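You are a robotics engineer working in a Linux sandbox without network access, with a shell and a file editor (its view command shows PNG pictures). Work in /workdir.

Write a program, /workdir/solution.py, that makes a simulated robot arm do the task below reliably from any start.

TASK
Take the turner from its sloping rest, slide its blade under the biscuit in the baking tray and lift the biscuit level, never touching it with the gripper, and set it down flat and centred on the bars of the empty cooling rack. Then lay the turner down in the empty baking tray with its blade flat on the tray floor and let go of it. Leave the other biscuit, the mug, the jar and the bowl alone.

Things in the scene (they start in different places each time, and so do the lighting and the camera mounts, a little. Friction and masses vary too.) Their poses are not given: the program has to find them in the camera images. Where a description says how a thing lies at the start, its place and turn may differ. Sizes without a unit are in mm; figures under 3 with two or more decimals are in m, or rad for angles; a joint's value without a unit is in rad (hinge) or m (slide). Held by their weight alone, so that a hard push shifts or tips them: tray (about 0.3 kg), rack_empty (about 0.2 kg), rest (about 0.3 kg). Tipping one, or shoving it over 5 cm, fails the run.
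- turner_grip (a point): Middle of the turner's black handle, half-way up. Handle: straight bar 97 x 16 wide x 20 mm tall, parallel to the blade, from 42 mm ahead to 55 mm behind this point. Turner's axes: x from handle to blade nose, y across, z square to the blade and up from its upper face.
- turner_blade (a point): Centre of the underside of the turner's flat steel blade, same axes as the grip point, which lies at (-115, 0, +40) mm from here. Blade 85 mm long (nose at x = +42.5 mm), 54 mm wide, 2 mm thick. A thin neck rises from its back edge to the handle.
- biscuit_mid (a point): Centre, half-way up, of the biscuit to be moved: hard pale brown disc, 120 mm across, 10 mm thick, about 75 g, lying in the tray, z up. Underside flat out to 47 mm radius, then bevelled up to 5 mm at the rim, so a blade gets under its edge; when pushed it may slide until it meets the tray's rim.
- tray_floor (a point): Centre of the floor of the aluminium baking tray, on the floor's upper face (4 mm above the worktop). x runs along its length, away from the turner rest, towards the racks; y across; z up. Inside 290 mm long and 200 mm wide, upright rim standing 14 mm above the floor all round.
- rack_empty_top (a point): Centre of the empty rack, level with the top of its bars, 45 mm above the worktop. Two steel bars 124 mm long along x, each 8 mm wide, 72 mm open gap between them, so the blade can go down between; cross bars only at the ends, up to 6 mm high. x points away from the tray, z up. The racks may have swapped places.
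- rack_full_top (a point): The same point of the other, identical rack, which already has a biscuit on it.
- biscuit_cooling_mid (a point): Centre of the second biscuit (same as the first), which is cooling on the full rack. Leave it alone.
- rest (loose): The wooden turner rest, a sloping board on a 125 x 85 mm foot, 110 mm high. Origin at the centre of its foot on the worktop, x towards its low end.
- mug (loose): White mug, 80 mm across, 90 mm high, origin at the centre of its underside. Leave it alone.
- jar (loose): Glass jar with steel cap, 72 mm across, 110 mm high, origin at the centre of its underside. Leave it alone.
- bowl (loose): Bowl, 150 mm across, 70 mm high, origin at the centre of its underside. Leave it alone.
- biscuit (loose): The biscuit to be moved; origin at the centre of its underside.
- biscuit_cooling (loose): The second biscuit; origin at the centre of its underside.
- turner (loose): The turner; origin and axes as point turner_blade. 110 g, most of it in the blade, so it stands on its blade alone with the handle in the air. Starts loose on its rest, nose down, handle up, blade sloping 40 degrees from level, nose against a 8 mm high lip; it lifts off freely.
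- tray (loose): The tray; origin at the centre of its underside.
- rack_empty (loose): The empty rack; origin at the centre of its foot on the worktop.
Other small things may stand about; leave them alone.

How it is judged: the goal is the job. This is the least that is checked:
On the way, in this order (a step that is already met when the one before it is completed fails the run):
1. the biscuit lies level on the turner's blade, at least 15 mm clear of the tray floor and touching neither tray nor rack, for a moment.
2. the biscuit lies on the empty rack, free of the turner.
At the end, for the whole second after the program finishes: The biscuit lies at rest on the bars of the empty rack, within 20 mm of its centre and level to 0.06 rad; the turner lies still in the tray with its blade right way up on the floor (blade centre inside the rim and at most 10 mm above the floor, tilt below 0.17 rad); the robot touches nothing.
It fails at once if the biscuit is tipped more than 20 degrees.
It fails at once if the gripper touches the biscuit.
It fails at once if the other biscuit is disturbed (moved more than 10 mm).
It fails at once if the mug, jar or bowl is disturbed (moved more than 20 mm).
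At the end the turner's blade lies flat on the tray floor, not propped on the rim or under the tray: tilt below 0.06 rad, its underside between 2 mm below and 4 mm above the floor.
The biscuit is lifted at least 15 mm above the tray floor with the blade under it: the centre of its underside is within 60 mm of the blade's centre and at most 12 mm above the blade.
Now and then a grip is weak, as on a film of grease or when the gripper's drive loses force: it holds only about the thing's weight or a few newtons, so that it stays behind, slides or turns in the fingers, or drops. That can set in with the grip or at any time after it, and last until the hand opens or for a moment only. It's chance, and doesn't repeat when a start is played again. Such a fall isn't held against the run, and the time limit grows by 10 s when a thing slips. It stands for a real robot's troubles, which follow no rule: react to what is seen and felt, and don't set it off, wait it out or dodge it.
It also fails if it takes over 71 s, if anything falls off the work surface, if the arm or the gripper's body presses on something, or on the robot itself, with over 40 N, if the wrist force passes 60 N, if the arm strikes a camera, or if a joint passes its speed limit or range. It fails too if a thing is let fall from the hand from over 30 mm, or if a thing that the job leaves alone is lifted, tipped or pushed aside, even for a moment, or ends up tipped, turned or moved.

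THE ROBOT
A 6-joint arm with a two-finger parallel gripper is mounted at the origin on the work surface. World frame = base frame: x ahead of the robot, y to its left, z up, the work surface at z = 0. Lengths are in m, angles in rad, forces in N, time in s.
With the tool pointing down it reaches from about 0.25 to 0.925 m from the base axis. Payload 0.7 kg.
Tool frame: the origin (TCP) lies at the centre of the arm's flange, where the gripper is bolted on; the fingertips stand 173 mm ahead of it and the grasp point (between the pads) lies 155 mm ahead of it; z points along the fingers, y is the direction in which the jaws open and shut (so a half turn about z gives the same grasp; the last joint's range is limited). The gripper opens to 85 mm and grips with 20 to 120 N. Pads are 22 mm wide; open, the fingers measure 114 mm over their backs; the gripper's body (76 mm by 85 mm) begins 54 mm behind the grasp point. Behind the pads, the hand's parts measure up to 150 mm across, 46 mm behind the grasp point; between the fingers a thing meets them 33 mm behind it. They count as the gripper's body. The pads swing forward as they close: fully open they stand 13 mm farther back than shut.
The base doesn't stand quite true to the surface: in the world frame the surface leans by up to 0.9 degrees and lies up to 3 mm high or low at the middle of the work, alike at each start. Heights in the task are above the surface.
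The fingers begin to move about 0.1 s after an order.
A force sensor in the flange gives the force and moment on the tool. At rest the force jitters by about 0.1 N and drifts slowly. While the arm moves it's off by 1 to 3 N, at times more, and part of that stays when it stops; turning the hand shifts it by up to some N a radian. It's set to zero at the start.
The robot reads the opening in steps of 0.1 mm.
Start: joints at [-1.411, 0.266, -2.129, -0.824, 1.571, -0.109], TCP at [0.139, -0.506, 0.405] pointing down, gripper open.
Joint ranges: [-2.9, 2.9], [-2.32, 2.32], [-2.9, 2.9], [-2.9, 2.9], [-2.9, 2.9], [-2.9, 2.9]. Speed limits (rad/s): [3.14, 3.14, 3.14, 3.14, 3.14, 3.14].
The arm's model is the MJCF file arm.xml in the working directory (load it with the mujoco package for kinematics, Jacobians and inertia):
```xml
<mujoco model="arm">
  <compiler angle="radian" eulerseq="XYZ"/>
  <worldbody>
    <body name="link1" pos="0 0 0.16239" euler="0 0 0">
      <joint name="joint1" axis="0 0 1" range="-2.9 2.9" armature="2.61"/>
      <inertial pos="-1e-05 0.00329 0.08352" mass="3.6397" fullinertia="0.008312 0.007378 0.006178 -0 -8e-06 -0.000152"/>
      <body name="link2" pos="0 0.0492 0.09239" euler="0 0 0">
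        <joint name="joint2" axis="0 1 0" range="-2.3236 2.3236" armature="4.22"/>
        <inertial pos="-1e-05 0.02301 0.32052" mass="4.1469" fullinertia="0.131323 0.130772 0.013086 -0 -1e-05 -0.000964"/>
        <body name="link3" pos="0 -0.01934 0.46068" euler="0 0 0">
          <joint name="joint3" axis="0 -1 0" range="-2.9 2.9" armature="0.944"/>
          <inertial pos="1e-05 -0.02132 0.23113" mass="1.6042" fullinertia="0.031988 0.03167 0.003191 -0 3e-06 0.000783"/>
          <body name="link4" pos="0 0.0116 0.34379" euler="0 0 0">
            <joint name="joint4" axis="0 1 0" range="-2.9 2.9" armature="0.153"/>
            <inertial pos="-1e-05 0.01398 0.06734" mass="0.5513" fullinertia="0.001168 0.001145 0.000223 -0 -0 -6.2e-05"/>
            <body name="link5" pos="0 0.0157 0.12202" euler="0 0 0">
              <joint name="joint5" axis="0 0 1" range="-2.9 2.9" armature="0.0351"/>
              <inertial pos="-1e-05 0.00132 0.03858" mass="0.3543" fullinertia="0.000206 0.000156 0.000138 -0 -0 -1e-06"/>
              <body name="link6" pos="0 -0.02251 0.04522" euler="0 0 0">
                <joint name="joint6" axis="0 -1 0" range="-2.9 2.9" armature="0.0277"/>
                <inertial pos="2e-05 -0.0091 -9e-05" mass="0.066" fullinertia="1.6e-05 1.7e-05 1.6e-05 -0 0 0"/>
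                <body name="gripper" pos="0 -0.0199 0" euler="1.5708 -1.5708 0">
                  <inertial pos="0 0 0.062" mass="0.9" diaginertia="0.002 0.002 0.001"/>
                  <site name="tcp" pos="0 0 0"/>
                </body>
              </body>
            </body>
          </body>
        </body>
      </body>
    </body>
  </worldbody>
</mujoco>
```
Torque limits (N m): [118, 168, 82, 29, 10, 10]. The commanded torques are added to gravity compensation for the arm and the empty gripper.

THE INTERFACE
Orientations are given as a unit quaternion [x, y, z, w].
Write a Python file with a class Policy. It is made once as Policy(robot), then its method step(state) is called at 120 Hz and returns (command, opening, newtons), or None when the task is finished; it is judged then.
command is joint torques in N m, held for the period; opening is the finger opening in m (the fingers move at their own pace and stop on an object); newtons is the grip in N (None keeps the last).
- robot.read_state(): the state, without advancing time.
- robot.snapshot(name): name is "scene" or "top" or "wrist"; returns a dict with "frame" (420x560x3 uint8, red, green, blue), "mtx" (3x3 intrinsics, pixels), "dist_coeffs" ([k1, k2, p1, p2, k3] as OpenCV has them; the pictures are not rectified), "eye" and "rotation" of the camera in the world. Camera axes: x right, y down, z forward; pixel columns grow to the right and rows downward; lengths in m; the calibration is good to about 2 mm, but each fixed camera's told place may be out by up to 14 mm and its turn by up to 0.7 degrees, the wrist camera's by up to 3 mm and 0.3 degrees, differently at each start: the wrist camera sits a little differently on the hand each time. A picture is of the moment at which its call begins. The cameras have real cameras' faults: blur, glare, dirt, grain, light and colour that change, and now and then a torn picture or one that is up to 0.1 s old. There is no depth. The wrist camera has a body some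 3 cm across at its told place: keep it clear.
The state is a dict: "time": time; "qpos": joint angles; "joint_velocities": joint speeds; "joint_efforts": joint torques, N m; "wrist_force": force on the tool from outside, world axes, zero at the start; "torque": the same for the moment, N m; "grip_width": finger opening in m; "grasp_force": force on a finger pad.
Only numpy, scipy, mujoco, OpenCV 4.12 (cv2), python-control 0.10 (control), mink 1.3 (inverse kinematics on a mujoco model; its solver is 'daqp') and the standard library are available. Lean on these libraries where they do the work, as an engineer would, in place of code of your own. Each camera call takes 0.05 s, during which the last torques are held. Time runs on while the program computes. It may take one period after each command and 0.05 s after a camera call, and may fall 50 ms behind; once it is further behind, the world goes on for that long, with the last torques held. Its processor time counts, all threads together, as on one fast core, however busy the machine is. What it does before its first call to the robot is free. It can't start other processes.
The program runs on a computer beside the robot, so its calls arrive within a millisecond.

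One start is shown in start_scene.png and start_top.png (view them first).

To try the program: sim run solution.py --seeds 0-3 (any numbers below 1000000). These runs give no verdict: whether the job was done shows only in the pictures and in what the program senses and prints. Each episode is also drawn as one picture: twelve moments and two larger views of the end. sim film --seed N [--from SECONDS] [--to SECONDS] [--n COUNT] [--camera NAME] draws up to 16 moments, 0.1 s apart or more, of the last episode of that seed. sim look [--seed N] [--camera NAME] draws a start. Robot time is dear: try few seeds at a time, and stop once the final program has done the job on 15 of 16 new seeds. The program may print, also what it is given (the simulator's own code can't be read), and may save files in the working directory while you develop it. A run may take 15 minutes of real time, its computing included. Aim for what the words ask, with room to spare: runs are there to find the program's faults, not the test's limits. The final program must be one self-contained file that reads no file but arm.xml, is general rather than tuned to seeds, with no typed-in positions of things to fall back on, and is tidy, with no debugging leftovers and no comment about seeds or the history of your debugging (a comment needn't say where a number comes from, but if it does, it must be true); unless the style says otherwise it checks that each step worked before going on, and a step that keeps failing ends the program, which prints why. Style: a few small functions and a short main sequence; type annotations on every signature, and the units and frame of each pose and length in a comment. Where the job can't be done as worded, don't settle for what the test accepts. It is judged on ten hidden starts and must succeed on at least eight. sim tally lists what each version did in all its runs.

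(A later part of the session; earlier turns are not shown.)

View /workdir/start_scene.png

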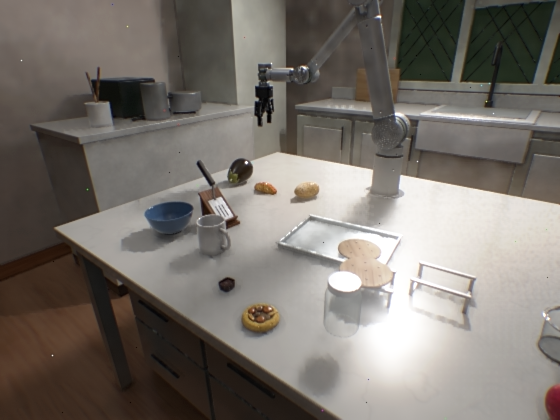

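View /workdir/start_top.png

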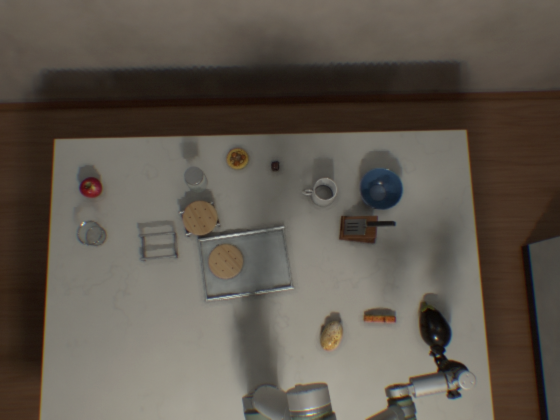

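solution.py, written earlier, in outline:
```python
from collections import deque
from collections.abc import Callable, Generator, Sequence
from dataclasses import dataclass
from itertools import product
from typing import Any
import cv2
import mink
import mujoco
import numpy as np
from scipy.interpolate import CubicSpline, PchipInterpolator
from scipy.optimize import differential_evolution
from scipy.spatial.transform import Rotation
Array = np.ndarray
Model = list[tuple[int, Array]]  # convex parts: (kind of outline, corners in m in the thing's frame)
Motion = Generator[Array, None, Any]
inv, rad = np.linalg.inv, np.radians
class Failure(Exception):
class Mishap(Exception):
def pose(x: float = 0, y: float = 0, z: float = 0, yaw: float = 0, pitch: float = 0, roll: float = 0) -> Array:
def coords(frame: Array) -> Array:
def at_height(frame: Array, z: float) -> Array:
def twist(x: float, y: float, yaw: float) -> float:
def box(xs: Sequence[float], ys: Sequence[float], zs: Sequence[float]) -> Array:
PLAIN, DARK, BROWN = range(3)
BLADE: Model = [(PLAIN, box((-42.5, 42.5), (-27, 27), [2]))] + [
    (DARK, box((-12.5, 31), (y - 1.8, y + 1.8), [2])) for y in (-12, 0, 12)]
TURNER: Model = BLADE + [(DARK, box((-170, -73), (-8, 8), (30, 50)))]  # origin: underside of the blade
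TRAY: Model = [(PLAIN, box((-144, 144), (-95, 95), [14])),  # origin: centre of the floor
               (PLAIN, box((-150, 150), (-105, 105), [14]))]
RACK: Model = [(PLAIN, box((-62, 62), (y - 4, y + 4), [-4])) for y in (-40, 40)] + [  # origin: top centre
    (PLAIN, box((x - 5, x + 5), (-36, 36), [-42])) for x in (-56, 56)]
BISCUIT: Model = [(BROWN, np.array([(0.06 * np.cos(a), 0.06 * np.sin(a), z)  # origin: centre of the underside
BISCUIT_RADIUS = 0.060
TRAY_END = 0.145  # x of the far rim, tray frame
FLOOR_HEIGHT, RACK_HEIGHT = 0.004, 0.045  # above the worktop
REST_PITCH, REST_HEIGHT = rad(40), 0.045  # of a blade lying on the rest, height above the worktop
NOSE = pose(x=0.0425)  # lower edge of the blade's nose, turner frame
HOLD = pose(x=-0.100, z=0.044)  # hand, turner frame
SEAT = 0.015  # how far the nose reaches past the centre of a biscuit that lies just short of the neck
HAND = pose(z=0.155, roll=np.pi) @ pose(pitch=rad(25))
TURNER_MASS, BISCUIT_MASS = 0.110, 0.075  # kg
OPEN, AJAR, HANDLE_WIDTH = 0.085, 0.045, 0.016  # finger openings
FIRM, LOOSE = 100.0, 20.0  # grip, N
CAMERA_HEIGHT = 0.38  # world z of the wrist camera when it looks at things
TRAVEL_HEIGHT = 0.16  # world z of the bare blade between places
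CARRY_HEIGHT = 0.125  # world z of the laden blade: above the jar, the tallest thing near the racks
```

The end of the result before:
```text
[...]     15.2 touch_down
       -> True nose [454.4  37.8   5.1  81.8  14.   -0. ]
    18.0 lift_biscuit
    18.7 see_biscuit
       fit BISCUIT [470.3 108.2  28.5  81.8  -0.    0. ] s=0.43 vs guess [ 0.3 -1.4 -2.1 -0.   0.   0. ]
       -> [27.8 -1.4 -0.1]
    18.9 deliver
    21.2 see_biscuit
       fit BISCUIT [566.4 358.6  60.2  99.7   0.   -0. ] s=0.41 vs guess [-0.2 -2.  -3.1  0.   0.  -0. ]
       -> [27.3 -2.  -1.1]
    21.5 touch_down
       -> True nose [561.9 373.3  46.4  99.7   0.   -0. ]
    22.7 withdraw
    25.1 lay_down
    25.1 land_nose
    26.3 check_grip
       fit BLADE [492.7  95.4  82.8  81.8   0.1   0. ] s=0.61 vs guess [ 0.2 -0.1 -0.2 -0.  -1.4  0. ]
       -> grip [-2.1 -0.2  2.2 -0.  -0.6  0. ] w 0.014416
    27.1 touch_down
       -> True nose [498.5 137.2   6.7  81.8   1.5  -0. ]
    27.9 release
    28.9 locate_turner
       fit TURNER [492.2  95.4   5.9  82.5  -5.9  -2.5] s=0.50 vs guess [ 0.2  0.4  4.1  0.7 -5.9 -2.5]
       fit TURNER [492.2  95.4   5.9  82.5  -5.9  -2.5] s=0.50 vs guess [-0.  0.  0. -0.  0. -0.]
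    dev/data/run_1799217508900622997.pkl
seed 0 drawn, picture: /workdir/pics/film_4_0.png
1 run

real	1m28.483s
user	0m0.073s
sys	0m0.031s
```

```bash
cd /workdir; python dev/show.py -1
```

View /workdir/pics/film_4_0.png

View /workdir/m.png

View /workdir/p.png

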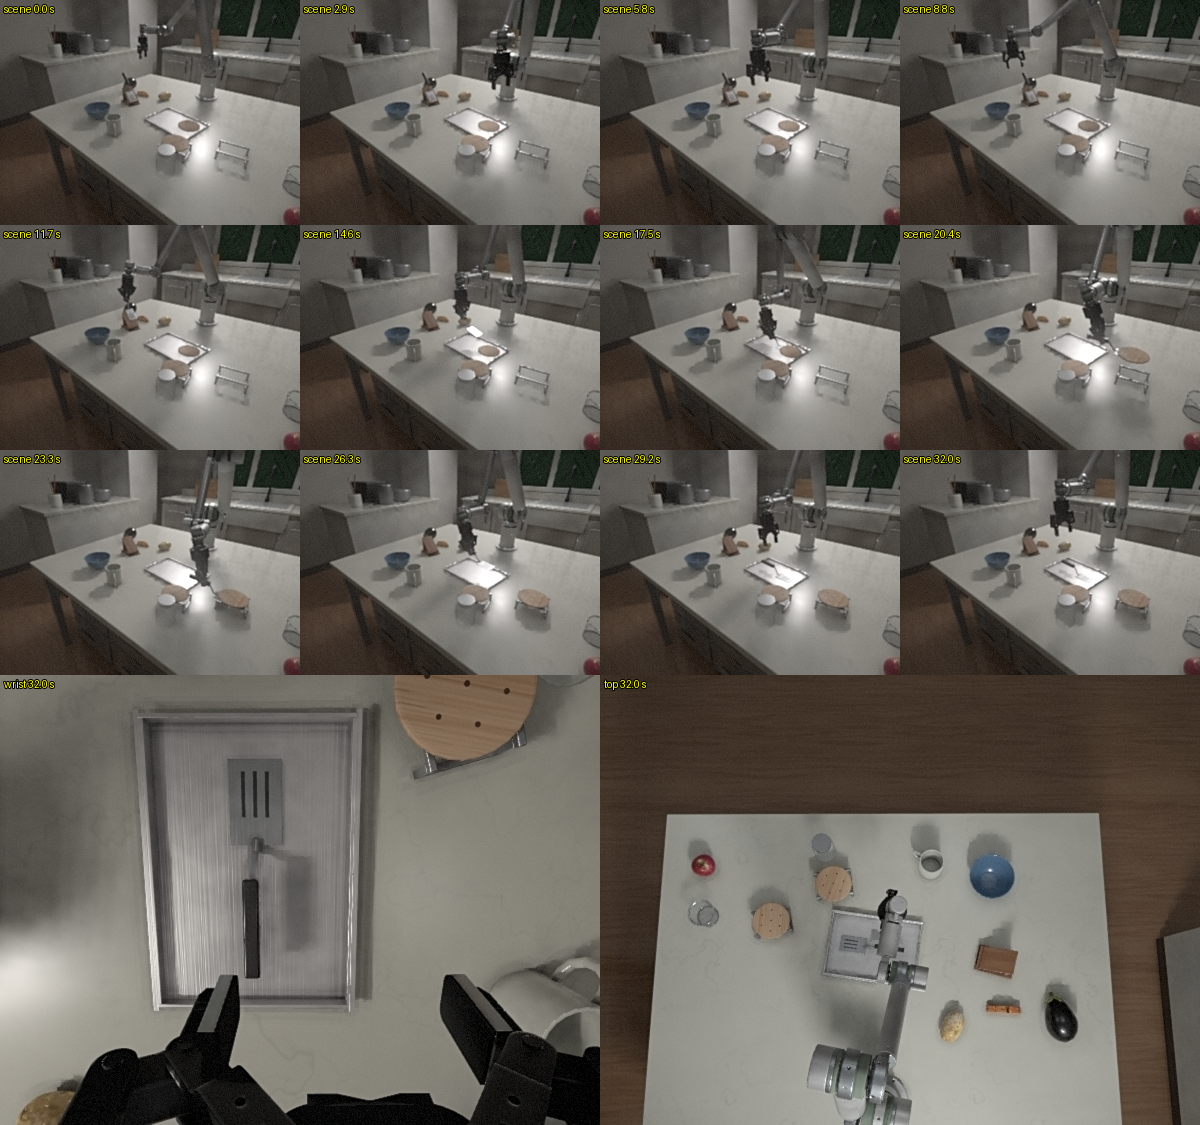

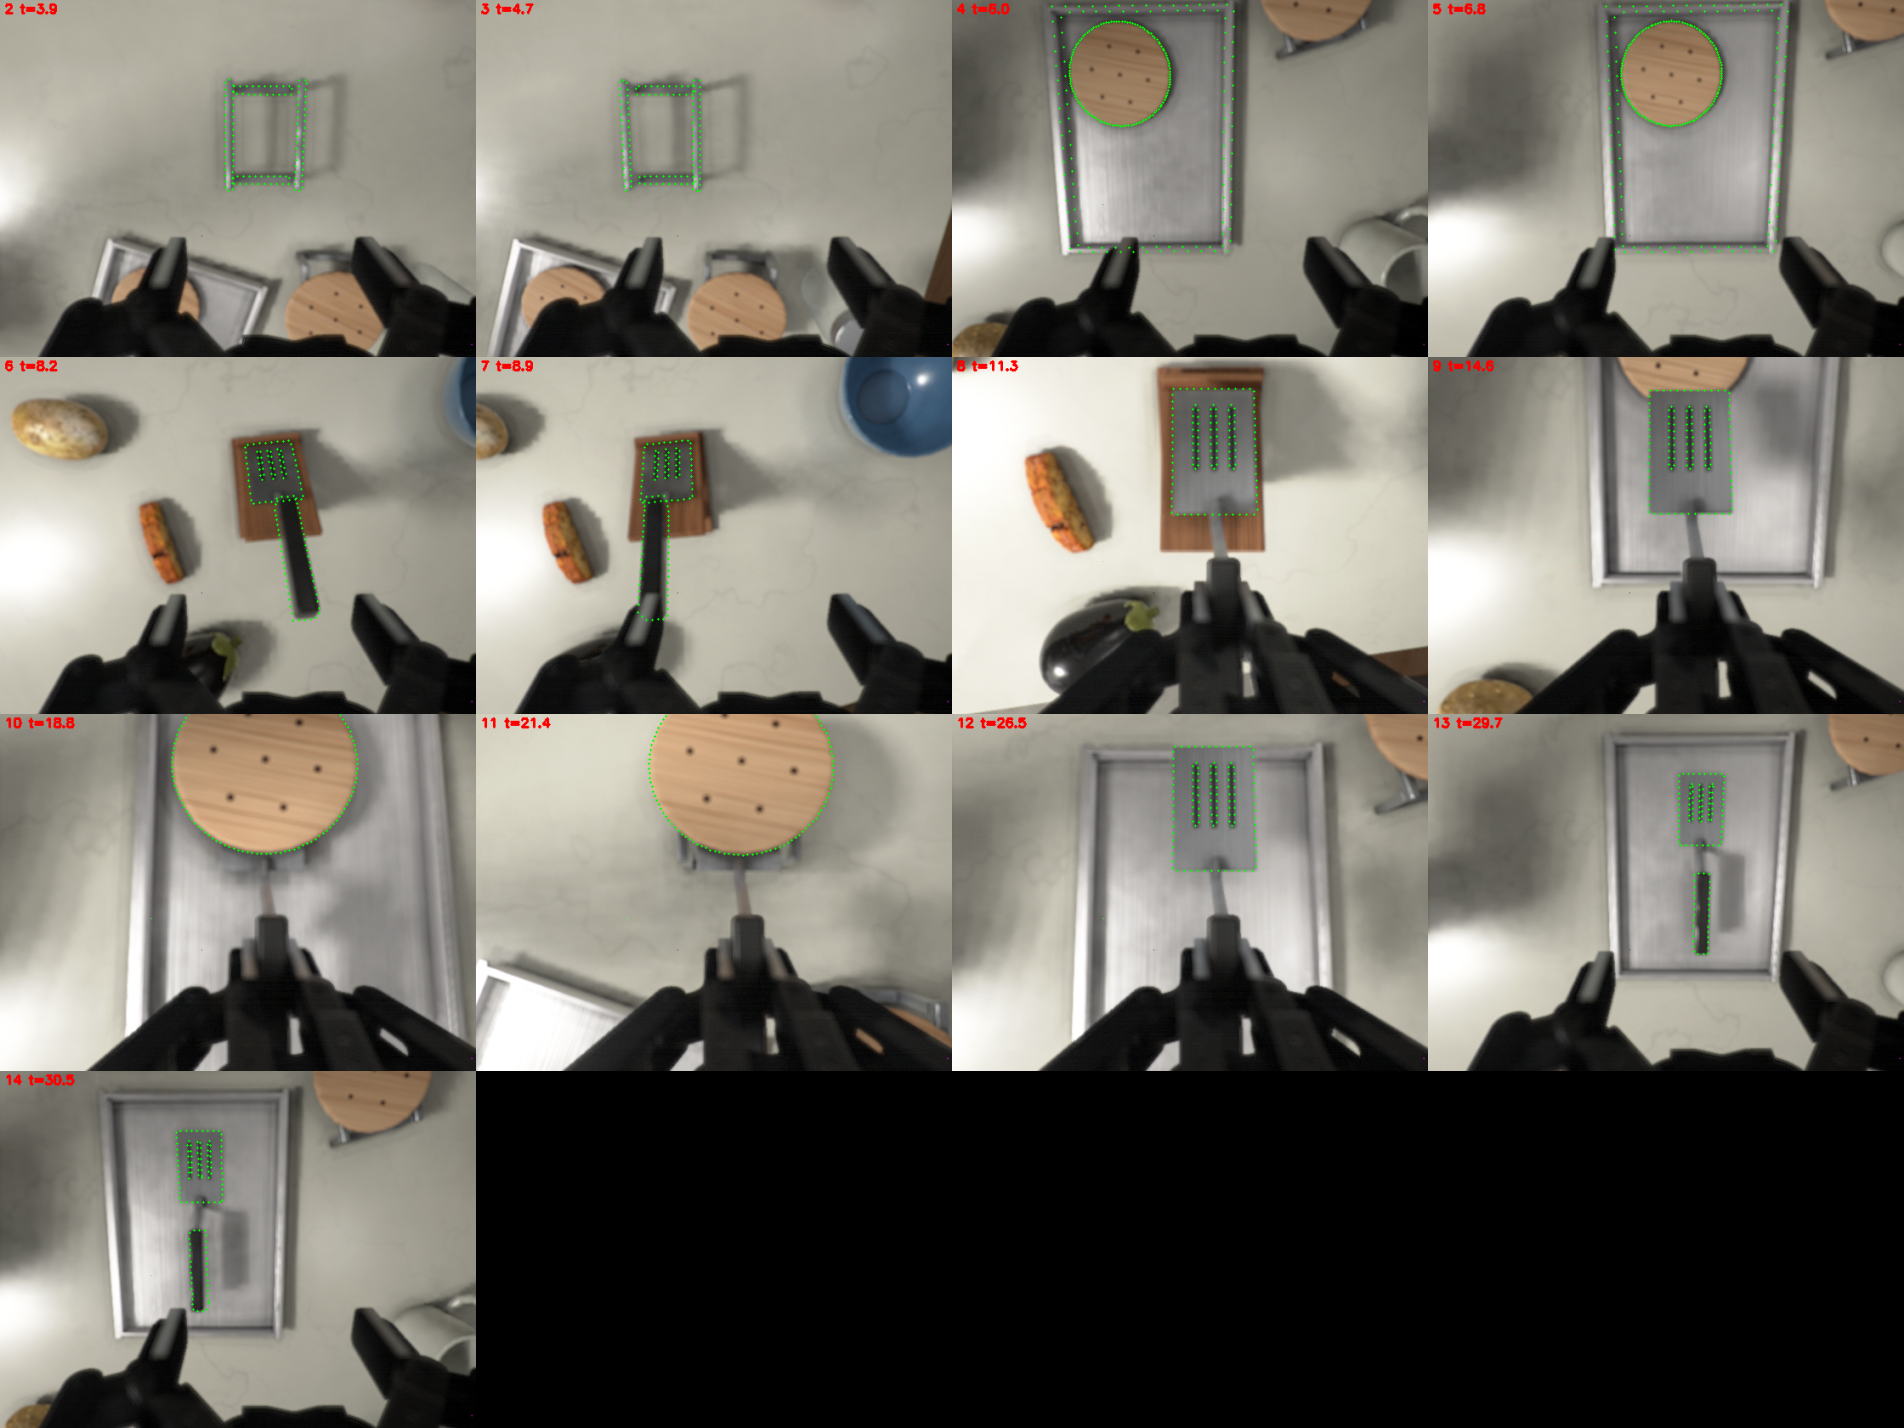

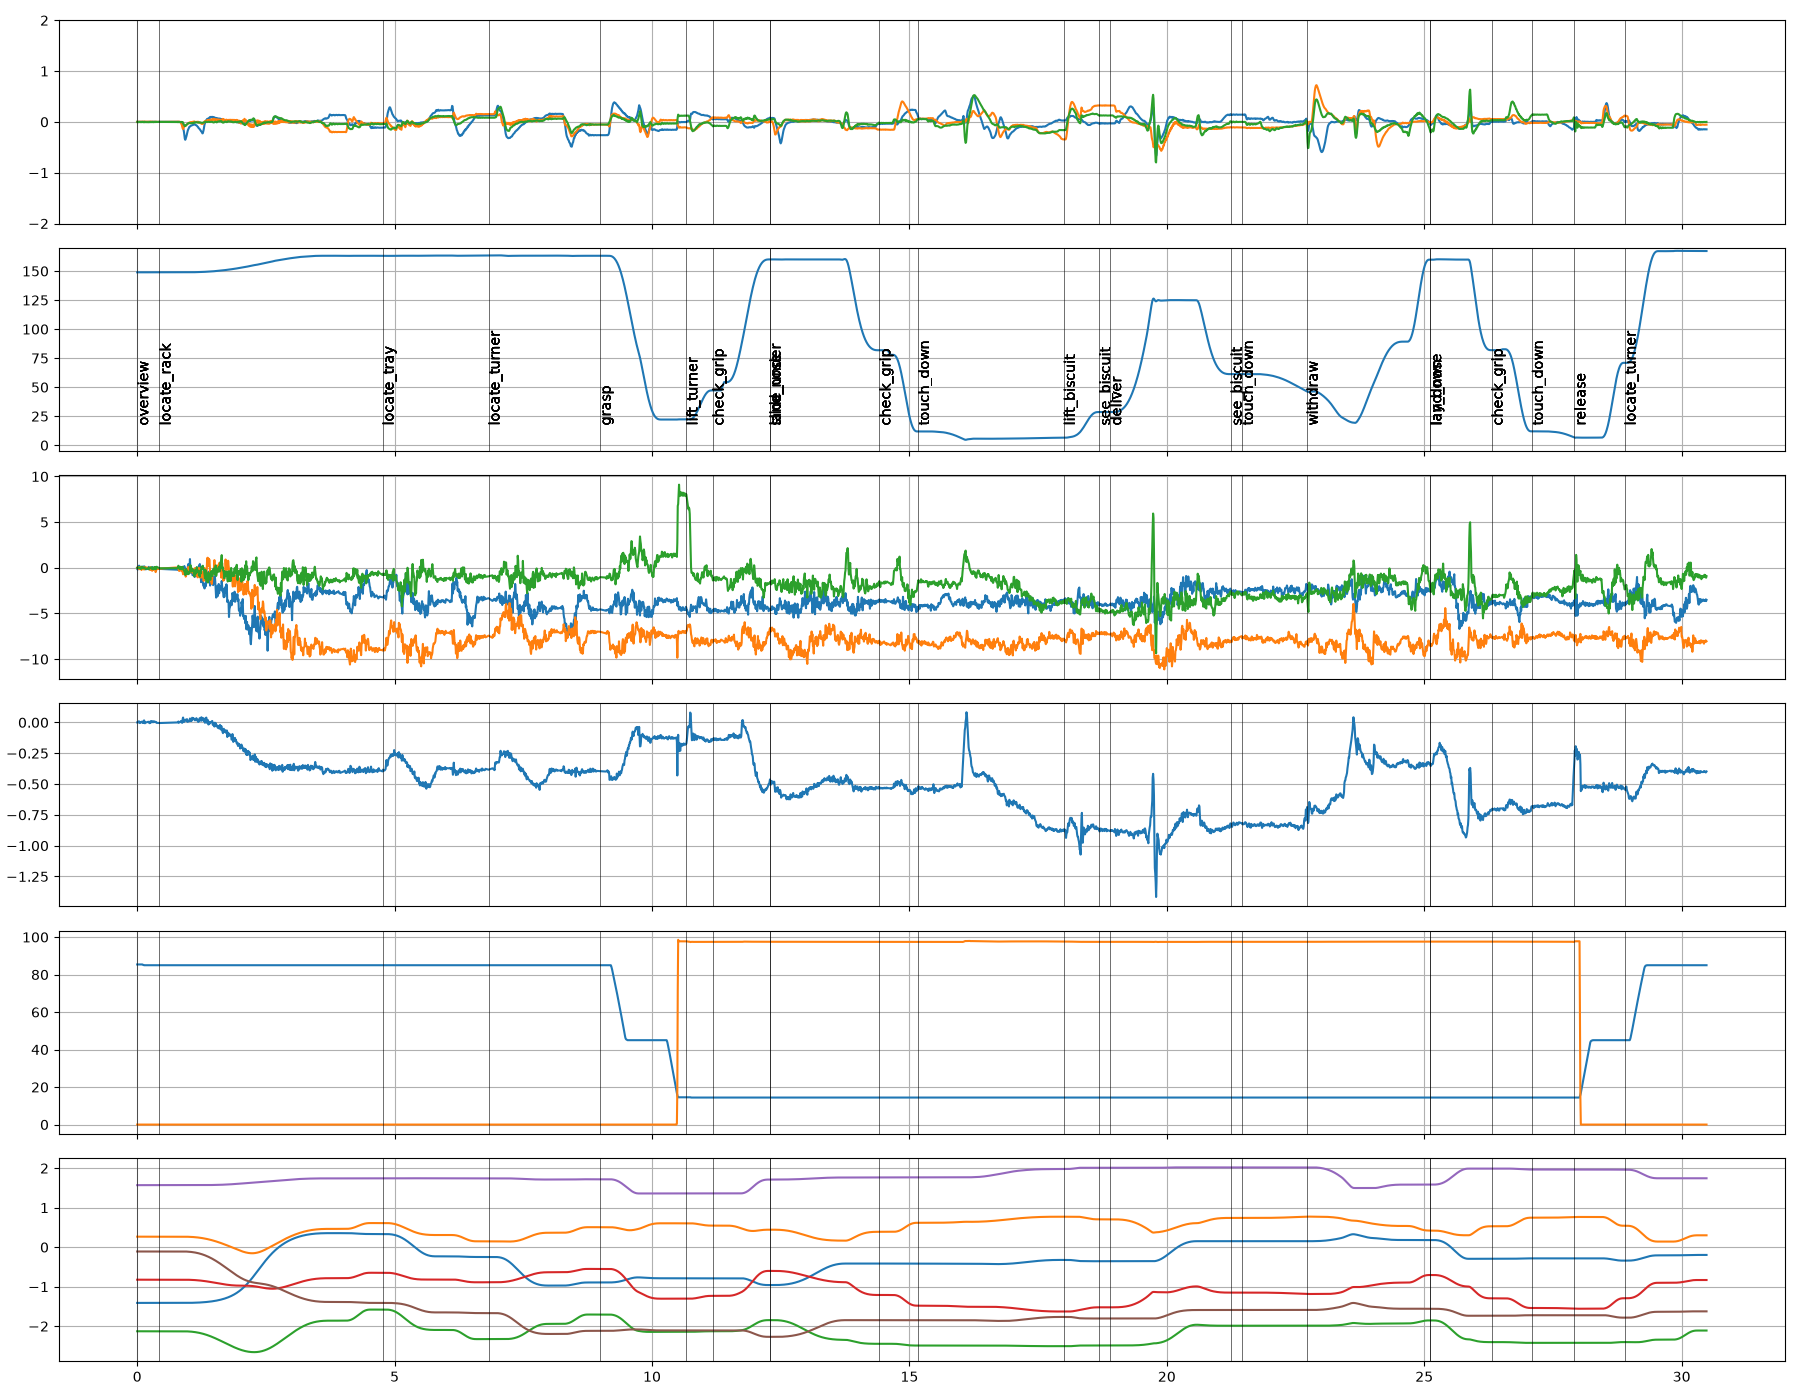

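```bash
cd /workdir; cat > dev/t3.py <<'E'
import sys,glob,pickle,time;sys.path.insert(0,'.')
from solution import *
np.set_printoptions(suppress=True)
def d(T): c=coords(T);return np.r_[c[:3]*1000,np.degrees(c[3:])].round(1)
D=pickle.load(open(sorted(glob.glob('dev/data/run*'))[0],'rb'));V=[View(s) for s in D['shots']]
def ortho(i,T,xr,yr,z=0,k=5):
    s=D['shots'][i];img=cv2.undistort(s['frame'],s['mtx'],s['dist_coeffs'])
    X,Y=np.meshgrid(np.arange(xr[0],xr[1],1/k),np.arange(yr[1],yr[0],-1/k));uv=V[i].project(T,np.c_[X.ravel(),Y.ravel(),X.ravel()*0+z]/1000).reshape(X.shape)
    im=cv2.remap(img[...,::-1].copy(),uv.real.copy(),uv.imag.copy(),cv2.INTER_CUBIC)
    for x in range(int(np.ceil(xr[0]/10))*10,xr[1],10):
        for y in range(int(np.ceil(yr[0]/10))*10,yr[1],10):cv2.circle(im,(int((x-xr[0])*k),int((yr[1]-y)*k)),2 if x*y==0 else 1,(0,0,255) if x%50==0 else (255,0,0),-1)
    return im
ims=[]
for i in(8,9,12):
    h=D['shots'][i]['hand']
    for m in(BLADE,TURNER):
      for sp in(0,.1):
        t=time.time();T,s=fit([V[i]],m,h@inv(HOLD),(.01,.005,.012,0,sp,0),HOLD,80);print(i,len(m),d(inv(h)@T@HOLD),round(s,3),round(time.time()-t,2))
        if sp==0 and m is BLADE:ims.append(ortho(i,T,(-100,60),(-40,40),2))
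for idx,g in(((6,7),pose(.4377,-.354,.049,rad(74.7),rad(40))),((13,14),pose(.492,.0954,.005,rad(82)))):
    for sp in(0,.12):
      for e in(40,100):
        t=time.time();T,s=fit([V[i] for i in idx],TURNER,g,(.01,.01,.012,sp/2,sp,.05),pose(-.04,0,.015),e);print(idx,d(T),round(s,3),round(time.time()-t,2))
      if sp==0:T0=T
ims+=[ortho(13,T0,(-200,-40),(-40,40),50),ortho(14,T0,(-200,-40),(-40,40),50),ortho(13,T0,(-100,60),(-40,40),2)]
cv2.imwrite('m.png',np.vstack([np.hstack(ims[k:k+2]) for k in(0,2,4)]))
E
python dev/t3.py
```

View /workdir/m.png

```text
8 4 [-2.9  0.1  6.5 -0.   0.  -0. ] 0.694 0.09
8 4 [-2.6  0.1  8.  -0.   0.5 -0. ] 0.695 0.19
8 5 [-2.8  0.1  6.3 -0.   0.  -0. ] 0.484 0.1
8 5 [-2.9  0.   5.2 -0.  -0.3 -0. ] 0.484 0.14
9 4 [-1.6 -0.2  2.6 -0.   0.  -0. ] 0.663 0.11
9 4 [-1.3 -0.2  4.8 -0.   0.7 -0. ] 0.663 0.21
9 5 [-1.6 -0.3  2.3 -0.   0.  -0. ] 0.486 0.09
9 5 [-1.5 -0.2  2.7  0.   0.1 -0. ] 0.485 0.21
12 4 [-1.9 -0.1  3.9 -0.   0.  -0. ] 0.609 0.13
12 4 [-2.  -0.2  2.8 -0.  -0.4  0. ] 0.609 0.24
12 5 [-1.7 -0.1  3.1 -0.   0.  -0. ] 0.431 0.11
12 5 [-2.  -0.2  2.   0.  -0.5 -0. ] 0.432 0.21
(6, 7) [ 437.7 -353.8   49.9   74.3   40.    -0.2] 0.494 0.12
(6, 7) [ 437.8 -353.8   49.9   74.2   40.    -0.3] 0.494 0.27
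(6, 7) [ 437.8 -353.9   50.1   74.8   38.6   -0.5] 0.507 0.19
(6, 7) [ 437.8 -353.8   49.5   74.9   38.5   -0.9] 0.508 0.61
(13, 14) [491.8  95.8   6.9  80.8   0.    0. ] 0.465 0.14
(13, 14) [491.7  95.9   6.1  80.9   0.    0. ] 0.465 0.35
(13, 14) [492.2  95.4   6.1  82.7  -6.2  -3.2] 0.496 0.23
(13, 14) [492.1  95.5   6.1  82.4  -6.   -2.3] 0.496 0.54
```

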